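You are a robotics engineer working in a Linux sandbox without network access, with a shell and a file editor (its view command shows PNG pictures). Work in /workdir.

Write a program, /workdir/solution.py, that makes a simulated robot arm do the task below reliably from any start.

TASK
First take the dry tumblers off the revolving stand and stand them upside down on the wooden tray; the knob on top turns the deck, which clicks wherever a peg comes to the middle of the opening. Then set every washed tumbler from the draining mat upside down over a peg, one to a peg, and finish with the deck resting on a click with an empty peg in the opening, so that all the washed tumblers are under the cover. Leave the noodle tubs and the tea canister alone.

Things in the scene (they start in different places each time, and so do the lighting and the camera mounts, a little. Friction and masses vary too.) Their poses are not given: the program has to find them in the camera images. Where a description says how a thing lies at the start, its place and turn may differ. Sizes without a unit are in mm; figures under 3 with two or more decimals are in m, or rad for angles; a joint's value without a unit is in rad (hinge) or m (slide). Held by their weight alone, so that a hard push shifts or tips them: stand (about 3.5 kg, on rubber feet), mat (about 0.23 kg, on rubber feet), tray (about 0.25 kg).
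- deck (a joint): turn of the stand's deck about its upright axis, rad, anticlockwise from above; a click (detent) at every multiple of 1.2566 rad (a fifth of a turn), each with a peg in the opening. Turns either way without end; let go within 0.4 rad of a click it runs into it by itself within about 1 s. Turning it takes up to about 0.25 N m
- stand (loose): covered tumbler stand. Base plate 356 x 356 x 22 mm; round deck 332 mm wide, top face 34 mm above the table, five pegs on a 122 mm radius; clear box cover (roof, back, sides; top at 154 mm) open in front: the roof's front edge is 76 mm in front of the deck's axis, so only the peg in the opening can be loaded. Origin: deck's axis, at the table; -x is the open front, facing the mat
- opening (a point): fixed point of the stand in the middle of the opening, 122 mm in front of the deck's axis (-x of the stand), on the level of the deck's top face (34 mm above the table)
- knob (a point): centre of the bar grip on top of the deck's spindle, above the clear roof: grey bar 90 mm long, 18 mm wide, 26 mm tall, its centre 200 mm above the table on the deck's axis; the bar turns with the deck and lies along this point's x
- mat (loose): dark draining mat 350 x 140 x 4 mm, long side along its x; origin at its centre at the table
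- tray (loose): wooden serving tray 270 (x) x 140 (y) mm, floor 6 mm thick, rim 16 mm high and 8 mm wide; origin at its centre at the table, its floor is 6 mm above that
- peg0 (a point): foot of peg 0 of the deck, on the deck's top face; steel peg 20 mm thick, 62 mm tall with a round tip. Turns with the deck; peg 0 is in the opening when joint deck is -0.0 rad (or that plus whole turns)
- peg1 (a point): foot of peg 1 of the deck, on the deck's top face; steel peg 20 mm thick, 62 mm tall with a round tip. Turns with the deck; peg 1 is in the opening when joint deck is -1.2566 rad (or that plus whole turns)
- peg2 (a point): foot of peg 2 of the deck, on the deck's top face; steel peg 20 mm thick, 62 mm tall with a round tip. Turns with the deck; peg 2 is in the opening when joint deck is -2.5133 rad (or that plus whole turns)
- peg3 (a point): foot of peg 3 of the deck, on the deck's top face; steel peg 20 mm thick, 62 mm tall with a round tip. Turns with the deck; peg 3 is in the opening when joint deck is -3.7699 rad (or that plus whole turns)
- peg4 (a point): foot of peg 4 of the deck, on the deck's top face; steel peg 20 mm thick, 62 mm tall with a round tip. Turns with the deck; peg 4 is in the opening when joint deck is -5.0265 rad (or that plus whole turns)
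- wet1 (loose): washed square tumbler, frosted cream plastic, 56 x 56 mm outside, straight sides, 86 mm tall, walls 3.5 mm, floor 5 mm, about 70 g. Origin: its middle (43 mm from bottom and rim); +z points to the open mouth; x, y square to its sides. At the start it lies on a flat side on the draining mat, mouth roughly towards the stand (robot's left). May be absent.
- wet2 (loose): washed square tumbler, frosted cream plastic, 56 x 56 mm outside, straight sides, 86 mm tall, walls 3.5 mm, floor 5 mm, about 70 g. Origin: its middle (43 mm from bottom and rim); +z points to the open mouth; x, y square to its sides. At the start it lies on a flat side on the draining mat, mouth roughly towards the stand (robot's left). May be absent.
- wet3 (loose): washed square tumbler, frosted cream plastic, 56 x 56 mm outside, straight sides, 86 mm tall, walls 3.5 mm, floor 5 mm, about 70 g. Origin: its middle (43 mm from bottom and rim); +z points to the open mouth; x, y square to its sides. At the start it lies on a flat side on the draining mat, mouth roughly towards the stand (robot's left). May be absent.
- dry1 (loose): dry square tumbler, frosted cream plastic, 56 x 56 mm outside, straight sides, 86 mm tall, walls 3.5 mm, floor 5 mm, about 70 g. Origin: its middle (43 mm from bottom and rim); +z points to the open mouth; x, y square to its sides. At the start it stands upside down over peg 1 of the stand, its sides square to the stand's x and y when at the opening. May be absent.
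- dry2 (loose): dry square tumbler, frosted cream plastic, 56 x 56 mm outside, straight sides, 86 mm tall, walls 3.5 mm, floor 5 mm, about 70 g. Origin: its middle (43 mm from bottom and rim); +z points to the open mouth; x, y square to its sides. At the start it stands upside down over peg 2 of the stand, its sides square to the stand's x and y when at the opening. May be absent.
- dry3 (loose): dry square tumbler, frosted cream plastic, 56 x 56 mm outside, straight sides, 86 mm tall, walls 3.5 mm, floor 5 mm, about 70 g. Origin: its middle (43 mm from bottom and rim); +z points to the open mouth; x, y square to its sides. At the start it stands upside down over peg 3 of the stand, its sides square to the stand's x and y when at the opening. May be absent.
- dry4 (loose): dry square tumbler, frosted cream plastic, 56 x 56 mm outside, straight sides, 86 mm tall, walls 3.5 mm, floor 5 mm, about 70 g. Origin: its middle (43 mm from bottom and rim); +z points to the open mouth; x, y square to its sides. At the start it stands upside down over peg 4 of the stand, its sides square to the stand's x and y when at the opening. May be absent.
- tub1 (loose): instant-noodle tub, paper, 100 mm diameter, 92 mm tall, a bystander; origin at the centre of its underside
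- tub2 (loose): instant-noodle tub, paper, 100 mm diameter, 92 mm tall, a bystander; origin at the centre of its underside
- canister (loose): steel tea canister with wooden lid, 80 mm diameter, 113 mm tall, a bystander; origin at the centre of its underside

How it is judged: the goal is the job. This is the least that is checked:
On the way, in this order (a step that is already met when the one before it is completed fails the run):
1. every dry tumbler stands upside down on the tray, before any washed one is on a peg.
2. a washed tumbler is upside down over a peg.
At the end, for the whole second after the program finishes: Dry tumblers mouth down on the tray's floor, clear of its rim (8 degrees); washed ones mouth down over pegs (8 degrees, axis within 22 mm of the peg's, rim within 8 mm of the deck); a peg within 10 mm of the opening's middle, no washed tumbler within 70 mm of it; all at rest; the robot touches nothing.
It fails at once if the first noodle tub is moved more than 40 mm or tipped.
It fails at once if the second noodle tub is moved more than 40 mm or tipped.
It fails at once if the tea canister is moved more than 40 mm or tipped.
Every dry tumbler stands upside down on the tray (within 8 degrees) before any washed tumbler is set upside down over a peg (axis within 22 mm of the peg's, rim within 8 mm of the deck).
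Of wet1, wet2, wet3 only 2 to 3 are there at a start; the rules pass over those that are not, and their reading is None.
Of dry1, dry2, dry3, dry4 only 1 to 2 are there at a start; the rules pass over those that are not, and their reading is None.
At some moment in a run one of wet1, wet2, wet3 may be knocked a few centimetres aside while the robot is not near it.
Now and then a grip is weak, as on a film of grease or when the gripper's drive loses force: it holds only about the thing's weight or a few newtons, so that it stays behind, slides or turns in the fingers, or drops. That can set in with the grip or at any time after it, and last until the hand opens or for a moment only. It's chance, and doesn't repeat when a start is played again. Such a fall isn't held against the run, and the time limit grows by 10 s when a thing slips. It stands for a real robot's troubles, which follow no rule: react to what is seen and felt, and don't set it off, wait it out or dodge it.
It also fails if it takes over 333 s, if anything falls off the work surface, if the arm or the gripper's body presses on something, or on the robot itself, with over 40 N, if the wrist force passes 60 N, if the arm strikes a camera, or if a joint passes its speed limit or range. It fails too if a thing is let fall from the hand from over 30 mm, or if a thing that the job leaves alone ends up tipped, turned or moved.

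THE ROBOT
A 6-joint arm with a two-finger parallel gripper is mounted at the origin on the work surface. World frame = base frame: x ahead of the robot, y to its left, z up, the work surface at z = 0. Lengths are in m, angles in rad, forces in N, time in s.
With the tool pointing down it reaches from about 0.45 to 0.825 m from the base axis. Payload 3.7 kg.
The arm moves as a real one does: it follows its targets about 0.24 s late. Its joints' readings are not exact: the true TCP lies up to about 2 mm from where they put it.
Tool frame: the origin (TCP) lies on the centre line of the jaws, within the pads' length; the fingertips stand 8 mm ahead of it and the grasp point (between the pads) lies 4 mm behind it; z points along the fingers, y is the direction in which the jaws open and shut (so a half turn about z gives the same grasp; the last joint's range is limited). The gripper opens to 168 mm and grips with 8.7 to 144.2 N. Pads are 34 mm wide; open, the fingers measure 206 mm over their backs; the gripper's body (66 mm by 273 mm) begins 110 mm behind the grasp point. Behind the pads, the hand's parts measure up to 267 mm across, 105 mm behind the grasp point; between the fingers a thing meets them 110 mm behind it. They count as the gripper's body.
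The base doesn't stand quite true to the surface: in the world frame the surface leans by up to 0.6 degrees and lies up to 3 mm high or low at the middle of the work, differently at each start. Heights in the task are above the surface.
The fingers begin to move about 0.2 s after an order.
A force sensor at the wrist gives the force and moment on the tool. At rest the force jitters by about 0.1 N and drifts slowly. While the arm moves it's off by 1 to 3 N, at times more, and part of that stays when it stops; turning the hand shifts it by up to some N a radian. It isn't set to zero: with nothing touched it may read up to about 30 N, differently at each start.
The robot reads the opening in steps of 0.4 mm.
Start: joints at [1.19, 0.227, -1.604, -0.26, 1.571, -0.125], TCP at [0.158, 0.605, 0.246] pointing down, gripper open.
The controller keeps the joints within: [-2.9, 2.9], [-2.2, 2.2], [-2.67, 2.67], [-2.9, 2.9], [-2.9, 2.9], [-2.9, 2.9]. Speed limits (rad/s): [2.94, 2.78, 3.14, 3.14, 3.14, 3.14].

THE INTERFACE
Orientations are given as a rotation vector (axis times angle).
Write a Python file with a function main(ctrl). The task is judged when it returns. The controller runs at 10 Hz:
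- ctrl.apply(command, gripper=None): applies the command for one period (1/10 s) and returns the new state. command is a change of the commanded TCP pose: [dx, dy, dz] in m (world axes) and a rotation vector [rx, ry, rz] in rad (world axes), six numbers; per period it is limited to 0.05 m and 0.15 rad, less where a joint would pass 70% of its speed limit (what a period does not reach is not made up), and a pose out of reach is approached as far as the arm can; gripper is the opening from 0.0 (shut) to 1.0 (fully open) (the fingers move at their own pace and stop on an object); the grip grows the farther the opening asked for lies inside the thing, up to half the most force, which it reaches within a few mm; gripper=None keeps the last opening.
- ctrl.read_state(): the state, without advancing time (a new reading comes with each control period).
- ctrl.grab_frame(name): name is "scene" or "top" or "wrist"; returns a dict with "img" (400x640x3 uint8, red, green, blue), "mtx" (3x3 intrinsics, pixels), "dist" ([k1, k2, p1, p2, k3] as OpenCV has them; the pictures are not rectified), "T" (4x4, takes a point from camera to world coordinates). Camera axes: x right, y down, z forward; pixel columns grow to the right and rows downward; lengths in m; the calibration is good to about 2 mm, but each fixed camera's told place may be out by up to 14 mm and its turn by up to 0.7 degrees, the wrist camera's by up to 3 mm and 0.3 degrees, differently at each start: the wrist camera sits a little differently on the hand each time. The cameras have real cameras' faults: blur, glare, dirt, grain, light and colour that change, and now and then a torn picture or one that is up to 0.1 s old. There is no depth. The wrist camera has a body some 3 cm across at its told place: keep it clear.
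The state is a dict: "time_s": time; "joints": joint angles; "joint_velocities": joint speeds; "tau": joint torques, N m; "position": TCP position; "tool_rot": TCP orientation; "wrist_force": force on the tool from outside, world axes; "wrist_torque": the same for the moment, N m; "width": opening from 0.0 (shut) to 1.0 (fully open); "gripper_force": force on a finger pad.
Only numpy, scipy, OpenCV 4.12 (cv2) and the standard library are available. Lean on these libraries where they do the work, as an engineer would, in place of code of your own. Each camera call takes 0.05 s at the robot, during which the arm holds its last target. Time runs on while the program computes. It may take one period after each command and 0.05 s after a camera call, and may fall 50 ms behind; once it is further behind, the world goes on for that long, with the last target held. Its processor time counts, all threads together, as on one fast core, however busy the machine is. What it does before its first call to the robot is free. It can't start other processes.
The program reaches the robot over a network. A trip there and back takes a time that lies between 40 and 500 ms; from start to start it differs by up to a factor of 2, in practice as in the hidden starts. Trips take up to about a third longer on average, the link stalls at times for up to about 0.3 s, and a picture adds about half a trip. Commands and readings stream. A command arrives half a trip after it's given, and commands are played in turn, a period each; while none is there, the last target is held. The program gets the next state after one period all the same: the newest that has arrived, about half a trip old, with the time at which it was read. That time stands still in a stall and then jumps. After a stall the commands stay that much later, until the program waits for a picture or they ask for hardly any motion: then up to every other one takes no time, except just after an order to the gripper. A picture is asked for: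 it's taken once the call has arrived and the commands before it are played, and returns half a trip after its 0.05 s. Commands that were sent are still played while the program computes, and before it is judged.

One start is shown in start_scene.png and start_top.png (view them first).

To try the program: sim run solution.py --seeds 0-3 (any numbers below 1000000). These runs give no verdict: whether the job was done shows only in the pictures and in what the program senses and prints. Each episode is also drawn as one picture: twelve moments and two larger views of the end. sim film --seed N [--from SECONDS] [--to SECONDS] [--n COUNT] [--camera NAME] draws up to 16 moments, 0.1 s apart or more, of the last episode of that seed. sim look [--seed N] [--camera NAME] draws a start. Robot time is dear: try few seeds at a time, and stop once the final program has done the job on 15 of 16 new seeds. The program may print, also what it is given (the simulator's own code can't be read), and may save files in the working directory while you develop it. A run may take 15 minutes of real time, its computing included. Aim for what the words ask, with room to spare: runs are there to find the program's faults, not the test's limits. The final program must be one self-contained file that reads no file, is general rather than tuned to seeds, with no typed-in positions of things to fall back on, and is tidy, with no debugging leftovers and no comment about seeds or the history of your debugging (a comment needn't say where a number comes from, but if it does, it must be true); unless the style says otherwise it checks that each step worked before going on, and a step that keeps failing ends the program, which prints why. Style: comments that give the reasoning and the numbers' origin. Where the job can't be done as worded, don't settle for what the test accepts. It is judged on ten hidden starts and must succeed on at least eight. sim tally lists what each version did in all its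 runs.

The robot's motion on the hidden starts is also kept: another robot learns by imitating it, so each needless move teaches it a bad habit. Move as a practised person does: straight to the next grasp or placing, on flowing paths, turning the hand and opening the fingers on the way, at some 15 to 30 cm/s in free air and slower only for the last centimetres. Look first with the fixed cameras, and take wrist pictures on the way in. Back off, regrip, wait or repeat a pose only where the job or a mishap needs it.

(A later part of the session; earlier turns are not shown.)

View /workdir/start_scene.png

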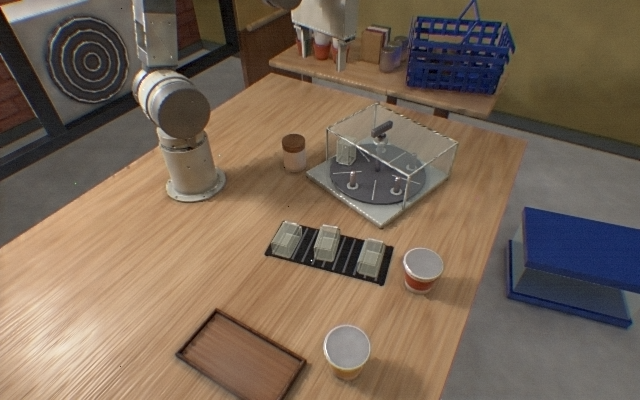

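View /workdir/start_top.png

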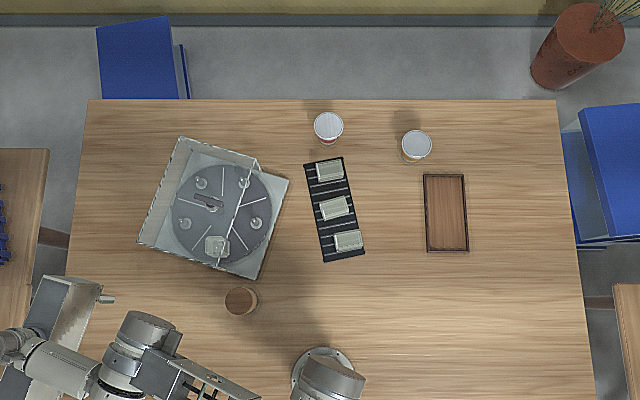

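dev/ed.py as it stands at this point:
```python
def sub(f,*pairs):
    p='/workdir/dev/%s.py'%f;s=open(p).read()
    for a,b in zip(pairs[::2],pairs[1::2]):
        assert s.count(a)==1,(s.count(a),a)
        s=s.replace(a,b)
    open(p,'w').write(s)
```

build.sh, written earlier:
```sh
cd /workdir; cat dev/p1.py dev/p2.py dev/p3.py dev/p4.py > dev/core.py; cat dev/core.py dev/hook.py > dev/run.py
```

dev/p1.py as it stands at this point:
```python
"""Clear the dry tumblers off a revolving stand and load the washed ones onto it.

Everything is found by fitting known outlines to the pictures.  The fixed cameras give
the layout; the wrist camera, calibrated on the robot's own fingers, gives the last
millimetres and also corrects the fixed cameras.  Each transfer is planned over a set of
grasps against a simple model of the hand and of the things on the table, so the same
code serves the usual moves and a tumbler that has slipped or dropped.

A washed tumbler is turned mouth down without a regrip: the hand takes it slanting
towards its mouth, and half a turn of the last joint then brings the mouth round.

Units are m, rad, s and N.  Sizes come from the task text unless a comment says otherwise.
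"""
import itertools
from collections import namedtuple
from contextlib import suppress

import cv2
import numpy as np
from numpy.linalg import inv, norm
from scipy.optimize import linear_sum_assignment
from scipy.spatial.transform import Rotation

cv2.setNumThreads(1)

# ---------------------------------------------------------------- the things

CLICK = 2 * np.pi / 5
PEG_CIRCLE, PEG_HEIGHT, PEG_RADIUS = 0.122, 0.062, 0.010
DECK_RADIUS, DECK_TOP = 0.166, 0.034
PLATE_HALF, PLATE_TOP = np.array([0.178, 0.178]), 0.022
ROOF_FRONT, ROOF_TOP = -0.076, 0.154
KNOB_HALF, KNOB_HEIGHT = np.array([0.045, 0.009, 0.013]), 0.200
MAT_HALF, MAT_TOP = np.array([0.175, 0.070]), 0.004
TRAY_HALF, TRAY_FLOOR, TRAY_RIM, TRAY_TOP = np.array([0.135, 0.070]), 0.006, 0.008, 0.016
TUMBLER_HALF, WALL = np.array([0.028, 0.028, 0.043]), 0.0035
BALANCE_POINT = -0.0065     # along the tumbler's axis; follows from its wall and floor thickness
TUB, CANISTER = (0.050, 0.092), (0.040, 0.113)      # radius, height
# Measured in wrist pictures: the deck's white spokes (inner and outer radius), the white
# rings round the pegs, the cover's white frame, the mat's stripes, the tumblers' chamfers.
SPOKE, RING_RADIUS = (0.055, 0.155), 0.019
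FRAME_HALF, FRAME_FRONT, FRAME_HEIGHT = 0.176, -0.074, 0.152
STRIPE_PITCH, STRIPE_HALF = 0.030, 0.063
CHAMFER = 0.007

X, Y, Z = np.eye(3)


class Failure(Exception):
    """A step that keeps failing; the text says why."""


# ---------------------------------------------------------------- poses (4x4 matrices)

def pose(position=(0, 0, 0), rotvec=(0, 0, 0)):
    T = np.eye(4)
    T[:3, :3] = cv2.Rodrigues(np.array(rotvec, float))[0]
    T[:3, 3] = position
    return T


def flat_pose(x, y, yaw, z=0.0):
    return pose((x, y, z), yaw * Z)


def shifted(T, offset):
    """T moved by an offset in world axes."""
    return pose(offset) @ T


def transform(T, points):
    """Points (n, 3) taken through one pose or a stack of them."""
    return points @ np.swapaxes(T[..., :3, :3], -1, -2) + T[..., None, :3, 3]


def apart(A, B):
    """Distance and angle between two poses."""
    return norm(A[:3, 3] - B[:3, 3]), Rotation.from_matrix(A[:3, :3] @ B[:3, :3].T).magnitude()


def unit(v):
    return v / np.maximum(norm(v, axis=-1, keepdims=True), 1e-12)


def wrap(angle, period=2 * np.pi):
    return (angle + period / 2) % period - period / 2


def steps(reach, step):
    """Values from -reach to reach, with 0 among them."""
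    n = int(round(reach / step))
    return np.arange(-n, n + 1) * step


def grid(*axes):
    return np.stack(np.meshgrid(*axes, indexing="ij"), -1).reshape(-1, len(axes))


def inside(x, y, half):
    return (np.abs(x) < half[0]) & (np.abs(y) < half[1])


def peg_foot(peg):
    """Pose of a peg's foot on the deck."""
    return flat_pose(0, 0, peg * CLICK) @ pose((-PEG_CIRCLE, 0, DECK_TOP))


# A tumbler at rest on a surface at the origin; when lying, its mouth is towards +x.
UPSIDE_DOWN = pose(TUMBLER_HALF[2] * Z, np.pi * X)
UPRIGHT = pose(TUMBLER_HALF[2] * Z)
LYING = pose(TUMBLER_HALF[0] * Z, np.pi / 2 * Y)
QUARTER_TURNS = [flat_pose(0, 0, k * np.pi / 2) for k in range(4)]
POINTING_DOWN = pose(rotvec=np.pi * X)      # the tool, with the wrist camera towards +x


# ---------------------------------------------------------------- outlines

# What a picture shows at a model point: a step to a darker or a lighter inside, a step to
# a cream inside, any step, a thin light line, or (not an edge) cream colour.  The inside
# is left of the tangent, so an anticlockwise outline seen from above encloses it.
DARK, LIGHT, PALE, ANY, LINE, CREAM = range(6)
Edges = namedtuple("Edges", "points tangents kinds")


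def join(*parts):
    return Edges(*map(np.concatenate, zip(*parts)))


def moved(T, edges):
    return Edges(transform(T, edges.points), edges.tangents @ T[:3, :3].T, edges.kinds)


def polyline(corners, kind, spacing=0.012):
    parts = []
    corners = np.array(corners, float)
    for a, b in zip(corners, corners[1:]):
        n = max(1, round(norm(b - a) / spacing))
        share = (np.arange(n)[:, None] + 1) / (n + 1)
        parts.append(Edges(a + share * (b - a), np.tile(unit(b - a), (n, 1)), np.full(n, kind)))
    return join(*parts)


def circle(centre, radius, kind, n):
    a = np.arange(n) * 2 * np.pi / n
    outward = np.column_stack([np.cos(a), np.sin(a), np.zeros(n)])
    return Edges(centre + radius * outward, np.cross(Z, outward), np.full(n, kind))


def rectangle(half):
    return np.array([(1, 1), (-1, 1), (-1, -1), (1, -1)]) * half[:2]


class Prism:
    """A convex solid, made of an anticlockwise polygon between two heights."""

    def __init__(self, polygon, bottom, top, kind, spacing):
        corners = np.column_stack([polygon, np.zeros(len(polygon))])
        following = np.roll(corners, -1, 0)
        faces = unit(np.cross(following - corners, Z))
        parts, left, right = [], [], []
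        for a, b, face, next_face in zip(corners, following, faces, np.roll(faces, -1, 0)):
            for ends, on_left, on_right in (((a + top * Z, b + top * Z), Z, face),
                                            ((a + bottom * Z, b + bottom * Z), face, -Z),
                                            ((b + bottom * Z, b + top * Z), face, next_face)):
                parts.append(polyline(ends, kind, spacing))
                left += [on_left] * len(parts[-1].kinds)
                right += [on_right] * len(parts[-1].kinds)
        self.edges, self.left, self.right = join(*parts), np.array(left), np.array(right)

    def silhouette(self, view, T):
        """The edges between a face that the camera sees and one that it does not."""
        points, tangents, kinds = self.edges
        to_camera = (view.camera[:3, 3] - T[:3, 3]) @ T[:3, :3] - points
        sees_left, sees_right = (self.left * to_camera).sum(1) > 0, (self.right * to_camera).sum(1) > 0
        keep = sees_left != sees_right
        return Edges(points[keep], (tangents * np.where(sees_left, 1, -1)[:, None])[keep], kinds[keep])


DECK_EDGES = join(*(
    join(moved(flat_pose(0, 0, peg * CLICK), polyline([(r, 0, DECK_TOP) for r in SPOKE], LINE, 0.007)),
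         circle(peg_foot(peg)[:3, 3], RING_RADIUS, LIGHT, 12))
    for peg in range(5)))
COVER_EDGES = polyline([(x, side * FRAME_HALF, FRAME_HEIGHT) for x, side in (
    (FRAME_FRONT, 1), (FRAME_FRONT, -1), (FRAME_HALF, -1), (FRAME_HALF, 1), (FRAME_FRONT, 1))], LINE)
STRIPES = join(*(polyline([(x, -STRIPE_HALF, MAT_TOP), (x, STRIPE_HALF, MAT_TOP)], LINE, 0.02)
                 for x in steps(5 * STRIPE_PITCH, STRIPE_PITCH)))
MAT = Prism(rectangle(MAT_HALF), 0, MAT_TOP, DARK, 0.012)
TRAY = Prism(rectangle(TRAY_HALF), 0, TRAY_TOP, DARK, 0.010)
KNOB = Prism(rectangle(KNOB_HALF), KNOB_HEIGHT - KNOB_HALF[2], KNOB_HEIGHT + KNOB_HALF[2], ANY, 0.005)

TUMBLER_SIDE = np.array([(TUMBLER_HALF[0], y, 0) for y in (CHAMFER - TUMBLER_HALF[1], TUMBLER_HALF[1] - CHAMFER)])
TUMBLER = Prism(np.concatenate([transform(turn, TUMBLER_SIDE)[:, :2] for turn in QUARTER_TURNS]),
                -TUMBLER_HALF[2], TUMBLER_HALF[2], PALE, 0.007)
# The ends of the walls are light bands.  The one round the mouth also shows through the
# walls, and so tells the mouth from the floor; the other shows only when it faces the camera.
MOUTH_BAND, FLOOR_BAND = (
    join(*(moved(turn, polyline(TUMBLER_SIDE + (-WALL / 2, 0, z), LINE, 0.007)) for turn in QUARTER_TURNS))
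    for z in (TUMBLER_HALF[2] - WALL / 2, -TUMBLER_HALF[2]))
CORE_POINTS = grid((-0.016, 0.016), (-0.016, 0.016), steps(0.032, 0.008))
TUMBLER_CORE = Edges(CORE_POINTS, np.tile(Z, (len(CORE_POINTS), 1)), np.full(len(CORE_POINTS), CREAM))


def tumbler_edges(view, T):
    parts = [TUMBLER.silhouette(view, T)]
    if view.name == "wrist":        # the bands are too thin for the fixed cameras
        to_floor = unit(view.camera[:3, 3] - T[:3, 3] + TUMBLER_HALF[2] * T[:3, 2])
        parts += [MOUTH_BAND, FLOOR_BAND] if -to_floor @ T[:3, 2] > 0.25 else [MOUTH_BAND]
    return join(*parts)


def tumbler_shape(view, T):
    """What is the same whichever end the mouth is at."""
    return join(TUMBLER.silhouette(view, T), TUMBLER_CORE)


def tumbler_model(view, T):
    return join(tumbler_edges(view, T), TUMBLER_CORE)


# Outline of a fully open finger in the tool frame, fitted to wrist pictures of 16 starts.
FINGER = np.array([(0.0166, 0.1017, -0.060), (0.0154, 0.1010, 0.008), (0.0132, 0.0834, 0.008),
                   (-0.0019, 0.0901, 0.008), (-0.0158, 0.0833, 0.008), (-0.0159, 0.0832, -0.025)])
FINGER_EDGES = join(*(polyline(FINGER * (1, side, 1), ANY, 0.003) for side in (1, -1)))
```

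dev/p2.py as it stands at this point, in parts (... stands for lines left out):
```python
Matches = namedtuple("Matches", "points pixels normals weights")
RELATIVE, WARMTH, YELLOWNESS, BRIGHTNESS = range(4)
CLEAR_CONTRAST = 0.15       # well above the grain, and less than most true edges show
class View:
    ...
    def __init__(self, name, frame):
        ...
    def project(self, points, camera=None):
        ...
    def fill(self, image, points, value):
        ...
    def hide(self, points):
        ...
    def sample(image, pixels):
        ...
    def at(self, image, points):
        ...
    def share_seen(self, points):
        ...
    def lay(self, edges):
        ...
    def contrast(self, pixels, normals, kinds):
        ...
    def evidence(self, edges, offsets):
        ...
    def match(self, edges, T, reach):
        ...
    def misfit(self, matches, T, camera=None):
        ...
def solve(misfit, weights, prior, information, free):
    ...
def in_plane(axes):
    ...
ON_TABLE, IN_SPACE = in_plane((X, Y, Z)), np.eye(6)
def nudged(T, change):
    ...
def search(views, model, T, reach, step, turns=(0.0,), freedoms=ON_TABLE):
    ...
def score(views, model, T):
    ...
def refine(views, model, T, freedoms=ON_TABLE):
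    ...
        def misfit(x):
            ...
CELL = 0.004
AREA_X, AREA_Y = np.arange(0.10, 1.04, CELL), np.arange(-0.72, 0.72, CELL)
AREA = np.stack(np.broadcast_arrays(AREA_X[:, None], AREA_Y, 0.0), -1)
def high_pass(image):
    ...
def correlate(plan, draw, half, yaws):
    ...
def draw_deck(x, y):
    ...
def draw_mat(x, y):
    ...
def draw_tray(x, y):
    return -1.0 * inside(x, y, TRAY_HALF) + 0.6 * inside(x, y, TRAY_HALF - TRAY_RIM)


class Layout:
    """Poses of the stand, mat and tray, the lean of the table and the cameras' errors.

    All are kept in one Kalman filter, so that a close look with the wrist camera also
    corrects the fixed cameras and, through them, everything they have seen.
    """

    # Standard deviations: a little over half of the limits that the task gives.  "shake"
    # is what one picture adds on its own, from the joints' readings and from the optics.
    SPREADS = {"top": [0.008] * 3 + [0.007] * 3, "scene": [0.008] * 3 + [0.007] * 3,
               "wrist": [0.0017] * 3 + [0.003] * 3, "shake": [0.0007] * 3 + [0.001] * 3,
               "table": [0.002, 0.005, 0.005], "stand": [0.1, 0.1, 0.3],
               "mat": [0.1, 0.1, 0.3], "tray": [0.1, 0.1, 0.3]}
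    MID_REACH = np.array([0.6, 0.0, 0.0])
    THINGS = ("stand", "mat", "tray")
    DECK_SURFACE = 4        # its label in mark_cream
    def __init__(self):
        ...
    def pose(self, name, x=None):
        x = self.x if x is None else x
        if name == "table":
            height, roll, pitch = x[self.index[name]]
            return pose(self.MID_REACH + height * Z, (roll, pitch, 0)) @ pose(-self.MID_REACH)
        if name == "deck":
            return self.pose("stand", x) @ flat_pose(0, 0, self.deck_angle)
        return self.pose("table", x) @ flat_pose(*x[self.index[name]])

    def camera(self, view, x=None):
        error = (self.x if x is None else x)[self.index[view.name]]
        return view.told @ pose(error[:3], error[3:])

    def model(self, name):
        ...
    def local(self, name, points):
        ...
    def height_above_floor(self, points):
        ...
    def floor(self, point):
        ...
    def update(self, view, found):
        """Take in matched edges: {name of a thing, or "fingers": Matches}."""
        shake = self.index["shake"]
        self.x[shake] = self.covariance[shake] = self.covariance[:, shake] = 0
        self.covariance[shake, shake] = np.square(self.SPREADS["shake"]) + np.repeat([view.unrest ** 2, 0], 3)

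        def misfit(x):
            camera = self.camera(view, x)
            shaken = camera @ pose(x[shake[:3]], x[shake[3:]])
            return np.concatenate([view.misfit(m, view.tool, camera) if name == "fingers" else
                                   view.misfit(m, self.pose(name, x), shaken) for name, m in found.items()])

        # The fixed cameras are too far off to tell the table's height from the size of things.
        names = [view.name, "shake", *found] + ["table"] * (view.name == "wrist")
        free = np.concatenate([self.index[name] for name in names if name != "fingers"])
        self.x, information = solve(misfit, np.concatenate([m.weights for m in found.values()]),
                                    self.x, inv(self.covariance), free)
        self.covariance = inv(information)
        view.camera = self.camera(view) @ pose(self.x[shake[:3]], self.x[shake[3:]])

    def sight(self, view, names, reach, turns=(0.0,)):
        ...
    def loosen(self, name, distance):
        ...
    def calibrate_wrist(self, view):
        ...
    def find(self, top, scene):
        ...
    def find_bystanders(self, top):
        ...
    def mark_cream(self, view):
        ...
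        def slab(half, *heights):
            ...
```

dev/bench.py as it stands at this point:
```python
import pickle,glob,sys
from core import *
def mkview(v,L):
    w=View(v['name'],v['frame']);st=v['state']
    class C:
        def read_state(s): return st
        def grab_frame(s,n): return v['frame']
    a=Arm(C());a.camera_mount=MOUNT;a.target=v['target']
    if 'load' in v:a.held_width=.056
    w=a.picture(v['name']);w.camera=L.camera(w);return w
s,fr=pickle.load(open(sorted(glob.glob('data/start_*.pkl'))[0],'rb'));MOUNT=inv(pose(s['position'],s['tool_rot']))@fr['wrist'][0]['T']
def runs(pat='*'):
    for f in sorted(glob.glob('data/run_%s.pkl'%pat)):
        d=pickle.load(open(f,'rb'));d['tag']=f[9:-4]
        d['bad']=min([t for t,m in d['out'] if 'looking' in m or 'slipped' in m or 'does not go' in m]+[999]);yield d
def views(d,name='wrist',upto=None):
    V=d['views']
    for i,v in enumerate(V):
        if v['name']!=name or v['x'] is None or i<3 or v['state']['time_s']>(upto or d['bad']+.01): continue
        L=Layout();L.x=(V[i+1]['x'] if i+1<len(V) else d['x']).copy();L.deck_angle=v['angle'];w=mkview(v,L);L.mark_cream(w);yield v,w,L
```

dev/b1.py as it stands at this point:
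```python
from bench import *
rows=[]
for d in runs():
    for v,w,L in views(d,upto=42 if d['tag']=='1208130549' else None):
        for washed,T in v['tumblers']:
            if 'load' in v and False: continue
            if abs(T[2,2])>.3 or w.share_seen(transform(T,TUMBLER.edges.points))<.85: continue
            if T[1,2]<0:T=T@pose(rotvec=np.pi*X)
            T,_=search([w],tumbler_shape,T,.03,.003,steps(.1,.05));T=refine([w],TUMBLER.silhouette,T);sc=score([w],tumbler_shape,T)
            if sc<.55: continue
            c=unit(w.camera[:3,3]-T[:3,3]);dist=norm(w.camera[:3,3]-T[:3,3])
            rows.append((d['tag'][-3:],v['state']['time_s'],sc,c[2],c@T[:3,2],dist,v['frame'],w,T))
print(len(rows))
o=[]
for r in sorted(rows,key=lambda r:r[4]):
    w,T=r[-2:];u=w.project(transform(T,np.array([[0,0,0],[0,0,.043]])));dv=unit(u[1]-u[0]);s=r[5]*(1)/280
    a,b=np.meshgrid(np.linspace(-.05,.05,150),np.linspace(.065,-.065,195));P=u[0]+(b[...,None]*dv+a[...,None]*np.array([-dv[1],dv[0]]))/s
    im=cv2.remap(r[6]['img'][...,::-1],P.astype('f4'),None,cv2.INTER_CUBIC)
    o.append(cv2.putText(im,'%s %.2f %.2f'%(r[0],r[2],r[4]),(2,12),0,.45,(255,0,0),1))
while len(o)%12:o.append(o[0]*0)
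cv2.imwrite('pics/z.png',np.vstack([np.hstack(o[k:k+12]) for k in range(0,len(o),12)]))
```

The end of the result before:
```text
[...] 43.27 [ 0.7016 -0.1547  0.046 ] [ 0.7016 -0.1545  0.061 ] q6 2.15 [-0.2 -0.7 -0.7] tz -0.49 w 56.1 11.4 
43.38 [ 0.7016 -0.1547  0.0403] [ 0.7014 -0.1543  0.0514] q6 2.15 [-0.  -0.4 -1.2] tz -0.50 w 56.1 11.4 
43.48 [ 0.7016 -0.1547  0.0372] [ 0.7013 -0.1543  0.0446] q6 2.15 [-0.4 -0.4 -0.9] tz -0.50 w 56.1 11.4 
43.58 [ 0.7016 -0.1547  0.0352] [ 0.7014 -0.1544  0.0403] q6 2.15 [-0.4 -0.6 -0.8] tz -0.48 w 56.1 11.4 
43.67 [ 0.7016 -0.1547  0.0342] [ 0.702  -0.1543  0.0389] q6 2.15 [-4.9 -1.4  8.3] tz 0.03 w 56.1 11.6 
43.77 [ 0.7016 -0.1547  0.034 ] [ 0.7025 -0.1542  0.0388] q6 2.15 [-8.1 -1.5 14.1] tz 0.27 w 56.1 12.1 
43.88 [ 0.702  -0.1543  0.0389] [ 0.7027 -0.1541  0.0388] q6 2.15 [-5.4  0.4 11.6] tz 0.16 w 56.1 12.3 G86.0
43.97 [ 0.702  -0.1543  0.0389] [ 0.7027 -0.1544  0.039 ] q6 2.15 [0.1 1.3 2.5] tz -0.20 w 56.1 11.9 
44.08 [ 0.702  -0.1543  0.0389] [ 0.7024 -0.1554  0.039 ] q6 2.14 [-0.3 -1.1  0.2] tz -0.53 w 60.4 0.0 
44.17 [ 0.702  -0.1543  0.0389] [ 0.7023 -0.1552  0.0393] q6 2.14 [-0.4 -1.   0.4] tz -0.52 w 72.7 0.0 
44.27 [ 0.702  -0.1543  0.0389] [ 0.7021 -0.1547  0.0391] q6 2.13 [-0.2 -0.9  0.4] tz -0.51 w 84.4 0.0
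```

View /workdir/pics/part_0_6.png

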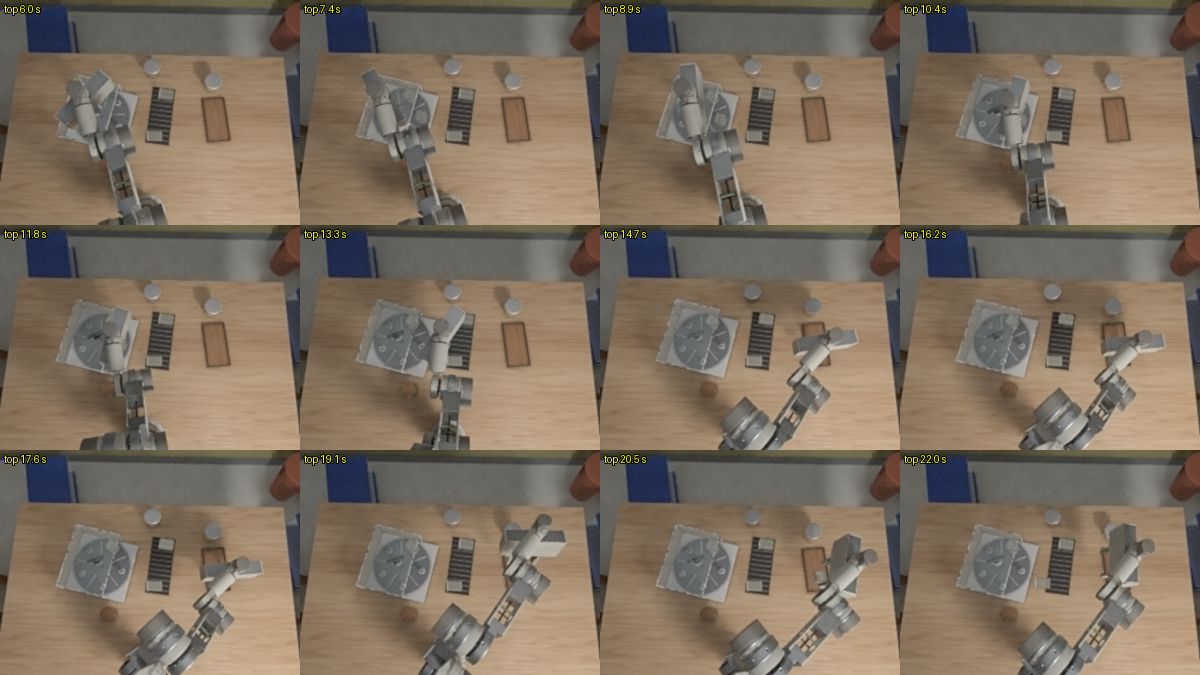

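```bash
cd /workdir; cat > dev/b3.py <<'E'
from bench import *
from scipy.optimize import least_squares
from scipy.sparse import lil_matrix
np.set_printoptions(precision=2,suppress=True,linewidth=200)
G=['deck_z','ring_r','frame_half','frame_front','frame_back','frame_z','stripe_s','stripe_z','mat_out','tray_out','tray_top','fx','fz','f_scale','fy_scale','k1','cx','cy']
obs=[];R=[]
for ri,d in enumerate(runs()):
    R.append(d);V=d['views']
    L=Layout();L.x=d['x'].copy();w=mkview(V[2],L);w.free[:]=1;obs.append((ri,w,{'fingers':w.match(FINGER_EDGES,search([w],lambda*_:FINGER_EDGES,w.tool,.003,.0005,freedoms=in_plane(w.tool[:3,:3].T))[0],2.)}))
    for v,w,L in views(d,upto=999):
        if v['state']['time_s']<2: continue
        found={}
        for washed,T in v['tumblers']: w.hide(transform(T,TUMBLER.edges.points))
        for n in L.THINGS:
            m=L.model(n);T=L.pose(n);e=m(w,T);k=w.share_seen(transform(T,e.points))*len(e.points)
            if k<40 or unit(w.camera[:3,3]-T[:3,3])[2]<.45: continue
            T=refine([w],m,search([w],m,T,.006,.002)[0]);M=w.match(e,T,3.);g=np.abs(w.misfit(M,T))<2
            if g.sum()>.5*k: found[n]=Matches(*[a[g] for a in M])
        if found: obs.append((ri,w,found))
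print(len(obs))
def adj(n,P,g):
    g=dict(zip(G,g));P=P.copy()
    if n=='fingers': P[:,0]+=g['fx'];P[:,2]+=g['fz']
    if n=='stand':
        c=P[:,2]>.1;P[~c,2]+=g['deck_z'];P[c,2]+=g['frame_z']
        s=c&(np.abs(np.abs(P[:,1])-FRAME_HALF)<1e-6);P[s,1]+=np.sign(P[s,1])*g['frame_half']
        P[c&(np.abs(P[:,0]-FRAME_FRONT)<1e-6),0]+=g['frame_front'];P[c&(np.abs(P[:,0]-FRAME_HALF)<1e-6),0]+=g['frame_back']
    if n in('mat','tray'):
        H=MAT_HALF if n=='mat' else TRAY_HALF;ex=np.abs(np.abs(P[:,:2])-H)<1e-6;o=ex.any(1)
        if n=='tray': P[P[:,2]>.015,2]+=g['tray_top']
        P[:,:2]+=ex*np.sign(P[:,:2])*g[n+'_out']
        if n=='mat': P[~o,0]*=1+g['stripe_s']/.15;P[~o,2]+=g['stripe_z']
    return P
ng=len(G);nr=len(R);x0=np.zeros(ng+18*nr+6*len(obs));idx=np.r_[12:18,24:36]
for i,d in enumerate(R):x0[ng+18*i:ng+18*i+18]=d['x'][idx]
sp=np.concatenate(list(Layout.SPREADS.values()))[idx]
gs=np.array([.0003,1e-6,.003,.003,.003,.003,.001,.001,.002,.002,.002,.002,.002]+([.005,.003,.01,.003,.003] if len(sys.argv)>1 else [1e-7]*5))
for o in obs:o[1].K0=o[1].matrix.copy();o[1].d0=o[1].distortion.copy()
L=Layout()
def res(k,x):
    ri,w,f=obs[k];X_=np.zeros(36);X_[idx]=x[ng+18*ri:ng+18*ri+18];s=x[ng+18*nr+6*k:][:6];g=x[:ng]
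    w.matrix=w.K0.copy();w.matrix[0,0]*=1+g[13];w.matrix[1,1]*=1+g[13]+g[14];w.matrix[:2,2]+=g[16:18]*280;w.distortion=w.d0+np.r_[g[15],0,0,0,0]
    cam=L.camera(w,X_);sh=cam@pose(s[:3],s[3:])
    return np.concatenate([w.misfit(m._replace(points=adj(n,m.points,g)),w.tool if n=='fingers' else L.pose(n,X_),cam if n=='fingers' else sh)*m.weights for n,m in f.items()])
pri=np.zeros(len(x0));sd=np.r_[gs,np.tile(sp,nr),np.tile(Layout.SPREADS['shake'],len(obs))]
for i in range(nr):pri[ng+18*i+9:ng+18*i+18]=x0[ng+18*i+9:ng+18*i+18]
x=x0.copy()
for it in range(4):
    H=np.diag(sd**-2);b=(x-pri)/sd**2;E=[]
    for k,(ri,w,f) in enumerate(obs):
        I=np.r_[:ng,ng+18*ri:ng+18*ri+18,ng+18*nr+6*k:ng+18*nr+6*k+6];r=res(k,x);J=[]
        for i in I: y=x.copy();y[i]+=1e-6;J.append((res(k,y)-r)/1e-6)
        J=np.array(J);W=J/(1+(r/.8)**2);H[np.ix_(I,I)]+=W@J.T;b[I]+=W@r;E.append(r)
    x-=np.linalg.solve(H,b);print(np.median(np.abs(np.concatenate(E))))
for n,a,s in zip(G,x,np.sqrt(np.diag(inv(H)))):print(n,'%.2f +- %.2f'%(a*1e3,s*1e3))
P=x[ng:ng+18*nr].reshape(nr,18)[:,:9]*1e3;print(P,P.mean(0),x[ng+18*nr:].reshape(-1,6).std(0)*1e3,sep='\n')
E
export OMP_NUM_THREADS=1; python3 dev/b3.py > /tmp/a & python3 dev/b3.py 1 > /tmp/b; wait; cat /tmp/a /tmp/b
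```

```text
123
0.8278211730814182
0.2980236256066879
0.245877047091335
0.23672082535079436
deck_z 1.24 +- 0.21
ring_r 0.00 +- 0.00
frame_half 0.02 +- 0.18
frame_front -0.89 +- 0.16
frame_back -0.48 +- 0.22
frame_z 2.81 +- 0.28
stripe_s -0.06 +- 0.10
stripe_z 1.18 +- 0.17
mat_out -0.02 +- 0.05
tray_out 0.51 +- 0.09
tray_top -3.10 +- 0.32
fx 1.99 +- 0.12
fz -0.32 +- 0.26
f_scale -0.00 +- 0.00
fy_scale -0.00 +- 0.00
k1 0.00 +- 0.00
cx 0.00 +- 0.00
cy -0.00 +- 0.00
[[ 2.16 -3.09 -1.88  0.56 -6.66  2.66 -1.8  11.15 -0.42]
 [ 0.98 -1.07 -0.42  1.13  0.4   5.24 -2.68  7.12 -9.33]
 [-0.04 -2.76 -0.59  1.18  1.42  6.98  1.29  8.08 -2.59]
 [ 2.92 -1.44 -1.07  3.64 -0.03  4.53 -1.92  2.46  6.22]
 [ 1.72 -0.17 -2.71  1.19 -2.35  8.09  0.91  2.26  2.52]
 [ 0.49  1.05 -1.51 -0.43 -2.06  3.57 -2.79 11.66 -2.58]
 [ 0.45 -1.94  1.08  0.62 -1.07  4.64  0.63 -0.24  2.07]
 [ 2.36 -1.45 -0.84  1.02 -2.2   7.79  0.29 10.45 -7.11]]
[ 1.38 -1.36 -0.99  1.11 -1.57  5.44 -0.76  6.62 -1.4 ]
[0.56 0.45 0.42 0.37 0.48 0.41]
123
0.8278211730814182
0.29719389075047914
0.24451360615002835
0.23716244636341258
deck_z 1.36 +- 0.22
ring_r 0.00 +- 0.00
frame_half -0.08 +- 0.19
frame_front -1.00 +- 0.16
frame_back -0.47 +- 0.23
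frame_z 3.00 +- 0.29
stripe_s -0.05 +- 0.10
stripe_z 1.23 +- 0.17
mat_out 0.02 +- 0.05
tray_out 0.50 +- 0.09
tray_top -2.94 +- 0.34
fx 1.87 +- 0.13
fz -0.23 +- 0.28
f_scale -2.10 +- 1.13
fy_scale -1.08 +- 0.44
k1 0.87 +- 0.43
cx 1.93 +- 0.67
cy -0.31 +- 0.92
[[ 2.48 -3.18 -1.24  0.38 -5.98  3.01 -1.86 11.11 -0.21]
 [ 1.23 -1.09  0.19  1.12  1.3   5.38 -2.66  7.14 -9.28]
 [ 0.37 -2.81 -0.03  1.07  1.8   7.39  1.27  7.98 -2.4 ]
 [ 3.26 -1.42 -0.52  3.82  0.6   4.91 -1.9   2.15  5.84]
 [ 2.1  -0.2  -2.1   1.16 -1.81  8.45  0.85  2.25  2.52]
 [ 0.63  1.06 -0.89 -0.34 -0.8   3.69 -2.76 11.62 -2.59]
 [ 0.73 -1.94  1.65  0.71 -0.31  4.82  0.65 -0.42  2.08]
 [ 2.71 -1.44 -0.33  1.11 -1.63  8.16  0.29 10.09 -6.91]]
[ 1.69 -1.38 -0.41  1.13 -0.85  5.73 -0.76  6.49 -1.37]
[0.56 0.44 0.42 0.35 0.48 0.4 ]
```

```bash
cd /workdir; python3 - <<'E'
s=open('dev/b3.py').read()
s=s.replace("'f_scale','fy_scale','k1','cx','cy']","'q2','q3','q4','q5','q6']").replace("[.005,.003,.01,.003,.003] if len(sys.argv)>1 else [1e-7]*5","[.005]*5")
a=s.index('    w.matrix=w.K0');b=s.index('    return np.concatenate([w.misfit')
s=s[:a]+'''    cam=L.camera(w,X_);q=posture(w.tool).joints;sh=fk(q+np.r_[0,g[13:18]])@inv(fk(q))@cam@pose(s[:3],s[3:])
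'''+s[b:]
s=s.replace('def adj(','''def fk(q): return flat_pose(0,0,q[0],SHOULDER)@pose((0,SIDE_OFFSET,0),q[1]*Y)@pose(UPPER_ARM*Z,-q[2]*Y)@pose(FOREARM*Z,q[3]*Y)@pose(WRIST_LINK*Z,q[4]*Z)@pose(-TOOL_LENGTH*Y,-q[5]*Y)
def adj(''')
open('dev/b4.py','w').write(s)
E
export OMP_NUM_THREADS=1; python3 dev/b4.py
```

```text
123
0.8278211730814558
0.2769374038700479
0.23291726252029307
0.22516284965664207
deck_z 1.18 +- 0.21
ring_r 0.00 +- 0.00
frame_half 0.42 +- 0.20
frame_front -0.94 +- 0.17
frame_back -0.07 +- 0.22
frame_z 2.98 +- 0.28
stripe_s -0.06 +- 0.10
stripe_z 1.39 +- 0.18
mat_out 0.05 +- 0.05
tray_out 0.47 +- 0.09
tray_top -3.10 +- 0.32
fx 1.95 +- 0.12
fz -0.44 +- 0.27
q2 0.36 +- 1.26
q3 4.29 +- 1.20
q4 4.71 +- 1.00
q5 -3.32 +- 0.37
q6 9.55 +- 0.69
[[ 0.68 -2.96 -1.8   0.22 -2.52 -2.1  -1.35  8.8   1.18]
 [-0.01 -1.04 -0.1   0.87  2.75  0.98 -2.39  5.01 -7.16]
 [-0.75 -2.67 -0.61  0.71  2.81  3.01  1.47  6.62 -0.12]
 [ 2.37 -1.35 -1.14  3.27  0.93  1.25 -1.5   0.4   8.16]
 [ 0.76  0.14 -2.95  1.11 -0.34  2.96  1.46  0.8   4.68]
 [-0.41  1.06 -1.43 -0.83 -0.06 -0.97 -2.58 10.2   0.37]
 [-0.5  -1.75  1.02  0.71  1.38  1.16  1.22 -1.81  4.23]
 [ 1.64 -1.27 -0.84  0.85 -1.12  3.19  0.54  8.97 -4.24]]
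[ 0.47 -1.23 -0.98  0.86  0.48  1.18 -0.39  4.87  0.89]
[0.43 0.3  0.36 0.26 0.31 0.39]
```

```bash
cd /workdir/dev; python3 - <<'E'
from ed import sub
sub('p1','''# Measured in wrist pictures: the deck's white spokes (inner and outer radius), the white
# rings round the pegs, the cover's white frame, the mat's stripes, the tumblers' chamfers.
SPOKE, RING_RADIUS = (0.055, 0.155), 0.019
FRAME_HALF, FRAME_FRONT, FRAME_HEIGHT = 0.176, -0.074, 0.152
STRIPE_PITCH, STRIPE_HALF = 0.030, 0.063
''','''# Measured in wrist pictures: the deck's white spokes (inner and outer radius) and rings, the
# cover's white frame, the mat's stripes, how far such markings stand proud, the height at
# which the tray's rounded rim is widest, and the chamfer of a tumbler's corners.
SPOKE, RING_RADIUS = (0.055, 0.155), 0.019
FRAME_HALF, FRAME_FRONT, FRAME_HEIGHT = 0.176, -0.075, 0.155
STRIPE_PITCH, STRIPE_HALF = 0.030, 0.063
MARKING, TRAY_SHOULDER = 0.0013, 0.013
''','''DECK_EDGES = join(*(
    join(moved(flat_pose(0, 0, peg * CLICK), polyline([(r, 0, DECK_TOP) for r in SPOKE], LINE, 0.007)),
         circle(peg_foot(peg)[:3, 3], RING_RADIUS, LIGHT, 12))
    for peg in range(5)))''','''DECK_EDGES = moved(pose(MARKING * Z), join(*(
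    join(moved(flat_pose(0, 0, peg * CLICK), polyline([(r, 0, DECK_TOP) for r in SPOKE], LINE, 0.007)),
         circle(peg_foot(peg)[:3, 3], RING_RADIUS, LIGHT, 12))
    for peg in range(5))))''','[(x, -STRIPE_HALF, MAT_TOP), (x, STRIPE_HALF, MAT_TOP)]','[(x, y, MAT_TOP + MARKING) for y in (-STRIPE_HALF, STRIPE_HALF)]',
'rectangle(TRAY_HALF), 0, TRAY_TOP, DARK','rectangle(TRAY_HALF + 0.0005), 0, TRAY_SHOULDER, DARK',
'''[(0.0166, 0.1017, -0.060), (0.0154, 0.1010, 0.008), (0.0132, 0.0834, 0.008),
                   (-0.0019, 0.0901, 0.008), (-0.0158, 0.0833, 0.008), (-0.0159, 0.0832, -0.025)]''','''[(0.0185, 0.1017, -0.060), (0.0173, 0.1010, 0.008), (0.0151, 0.0834, 0.008),
                   (0.0, 0.0901, 0.008), (-0.0139, 0.0833, 0.008), (-0.0140, 0.0832, -0.025)]''','fitted to wrist pictures of 16 starts','fitted to many wrist pictures')
sub('p2','''"tray": [0.1, 0.1, 0.3]}
    MID''','''"tray": [0.1, 0.1, 0.3], "twist": [0.01]}
    MID''','''    # is what one picture adds on its own, from the joints' readings and from the optics.
''','''    # is what one picture adds on its own, from the joints' readings and from the optics;
    # "twist" is the error in the last joint's reading, which turns camera and fingers alike.
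''','''        error = (self.x if x is None else x)[self.index[view.name]]
        return view.told @ pose(error[:3], error[3:])
''','''        x = self.x if x is None else x
        error = x[self.index[view.name]]
        camera = view.told @ pose(error[:3], error[3:])
        return camera if view.tool is None else self.hand(view, x) @ inv(view.tool) @ camera

    def hand(self, view, x=None):
        """The tool's pose when a wrist picture was taken."""
        return view.tool @ flat_pose(0, 0, (self.x if x is None else x)[self.index["twist"][0]])
''','view.misfit(m, view.tool, camera) if','view.misfit(m, self.hand(view, x), camera) if','+ ["table"] * (view.name == "wrist")','+ ["table", "twist"] * (view.name == "wrist")')
sub('bench','''L.x=(V[i+1]['x'] if i+1<len(V) else d['x']).copy();L.deck_angle=v['angle'];w=mkview(v,L);L.mark_cream(w)''','''xx=(V[i+1]['x'] if i+1<len(V) else d['x']);L.x[:len(xx)]=xx;L.deck_angle=v['angle'];w=mkview(v,L);L.mark_cream(w)''')
E
cd ..; sh dev/build.sh; cat > dev/b1.py <<'E'
from bench import *
rows=[]
for d in runs():
    for v,w,L in views(d,upto=999):
        for washed,T in v['tumblers']:
            if 'load' in v or w.share_seen(transform(T,TUMBLER.edges.points))<.9: continue
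            c=unit(w.camera[:3,3]-T[:3,3]);dist=norm(w.camera[:3,3]-T[:3,3])
            if c[2]<.7 or dist<.25 or dist>.45 or L.local('stand',T[:3,3])[0]>-.18: continue
            T,_=search([w],tumbler_shape,T,.015,.003,steps(.3,.05));T=refine([w],TUMBLER.silhouette,T);sc=score([w],tumbler_shape,T)
            if sc<.55: continue
            rows.append((d['tag'][-3:],v['state']['time_s'],sc,c[2],c@T[:3,2],dist,v['frame'],w,T))
print(len(rows));pickle.dump(rows,open('data/rows.pkl','wb'))
o=[]
for r in sorted(rows,key=lambda r:r[4]):
    w,T=r[-2:];u=w.project(transform(T,np.array([[0,0,0],[0,0,.043]])));dv=unit(u[1]-u[0]);s=r[5]*(1)/280
    a,b=np.meshgrid(np.linspace(-.05,.05,150),np.linspace(.065,-.065,195));P=u[0]+(b[...,None]*dv+a[...,None]*np.array([-dv[1],dv[0]]))/s
    im=cv2.remap(r[6]['img'][...,::-1],P.astype('f4'),None,cv2.INTER_CUBIC)
    o.append(cv2.putText(im,'%s %.2f %.2f'%(r[0],r[2],r[4]),(2,12),0,.45,(255,0,0),1))
while len(o)%13:o.append(o[0]*0)
cv2.imwrite('pics/z.png',np.vstack([np.hstack(o[k:k+13]) for k in range(0,len(o),13)]))
E
export OMP_NUM_THREADS=1; python3 dev/b1.py
```

View /workdir/pics/z.png

```text
92
```

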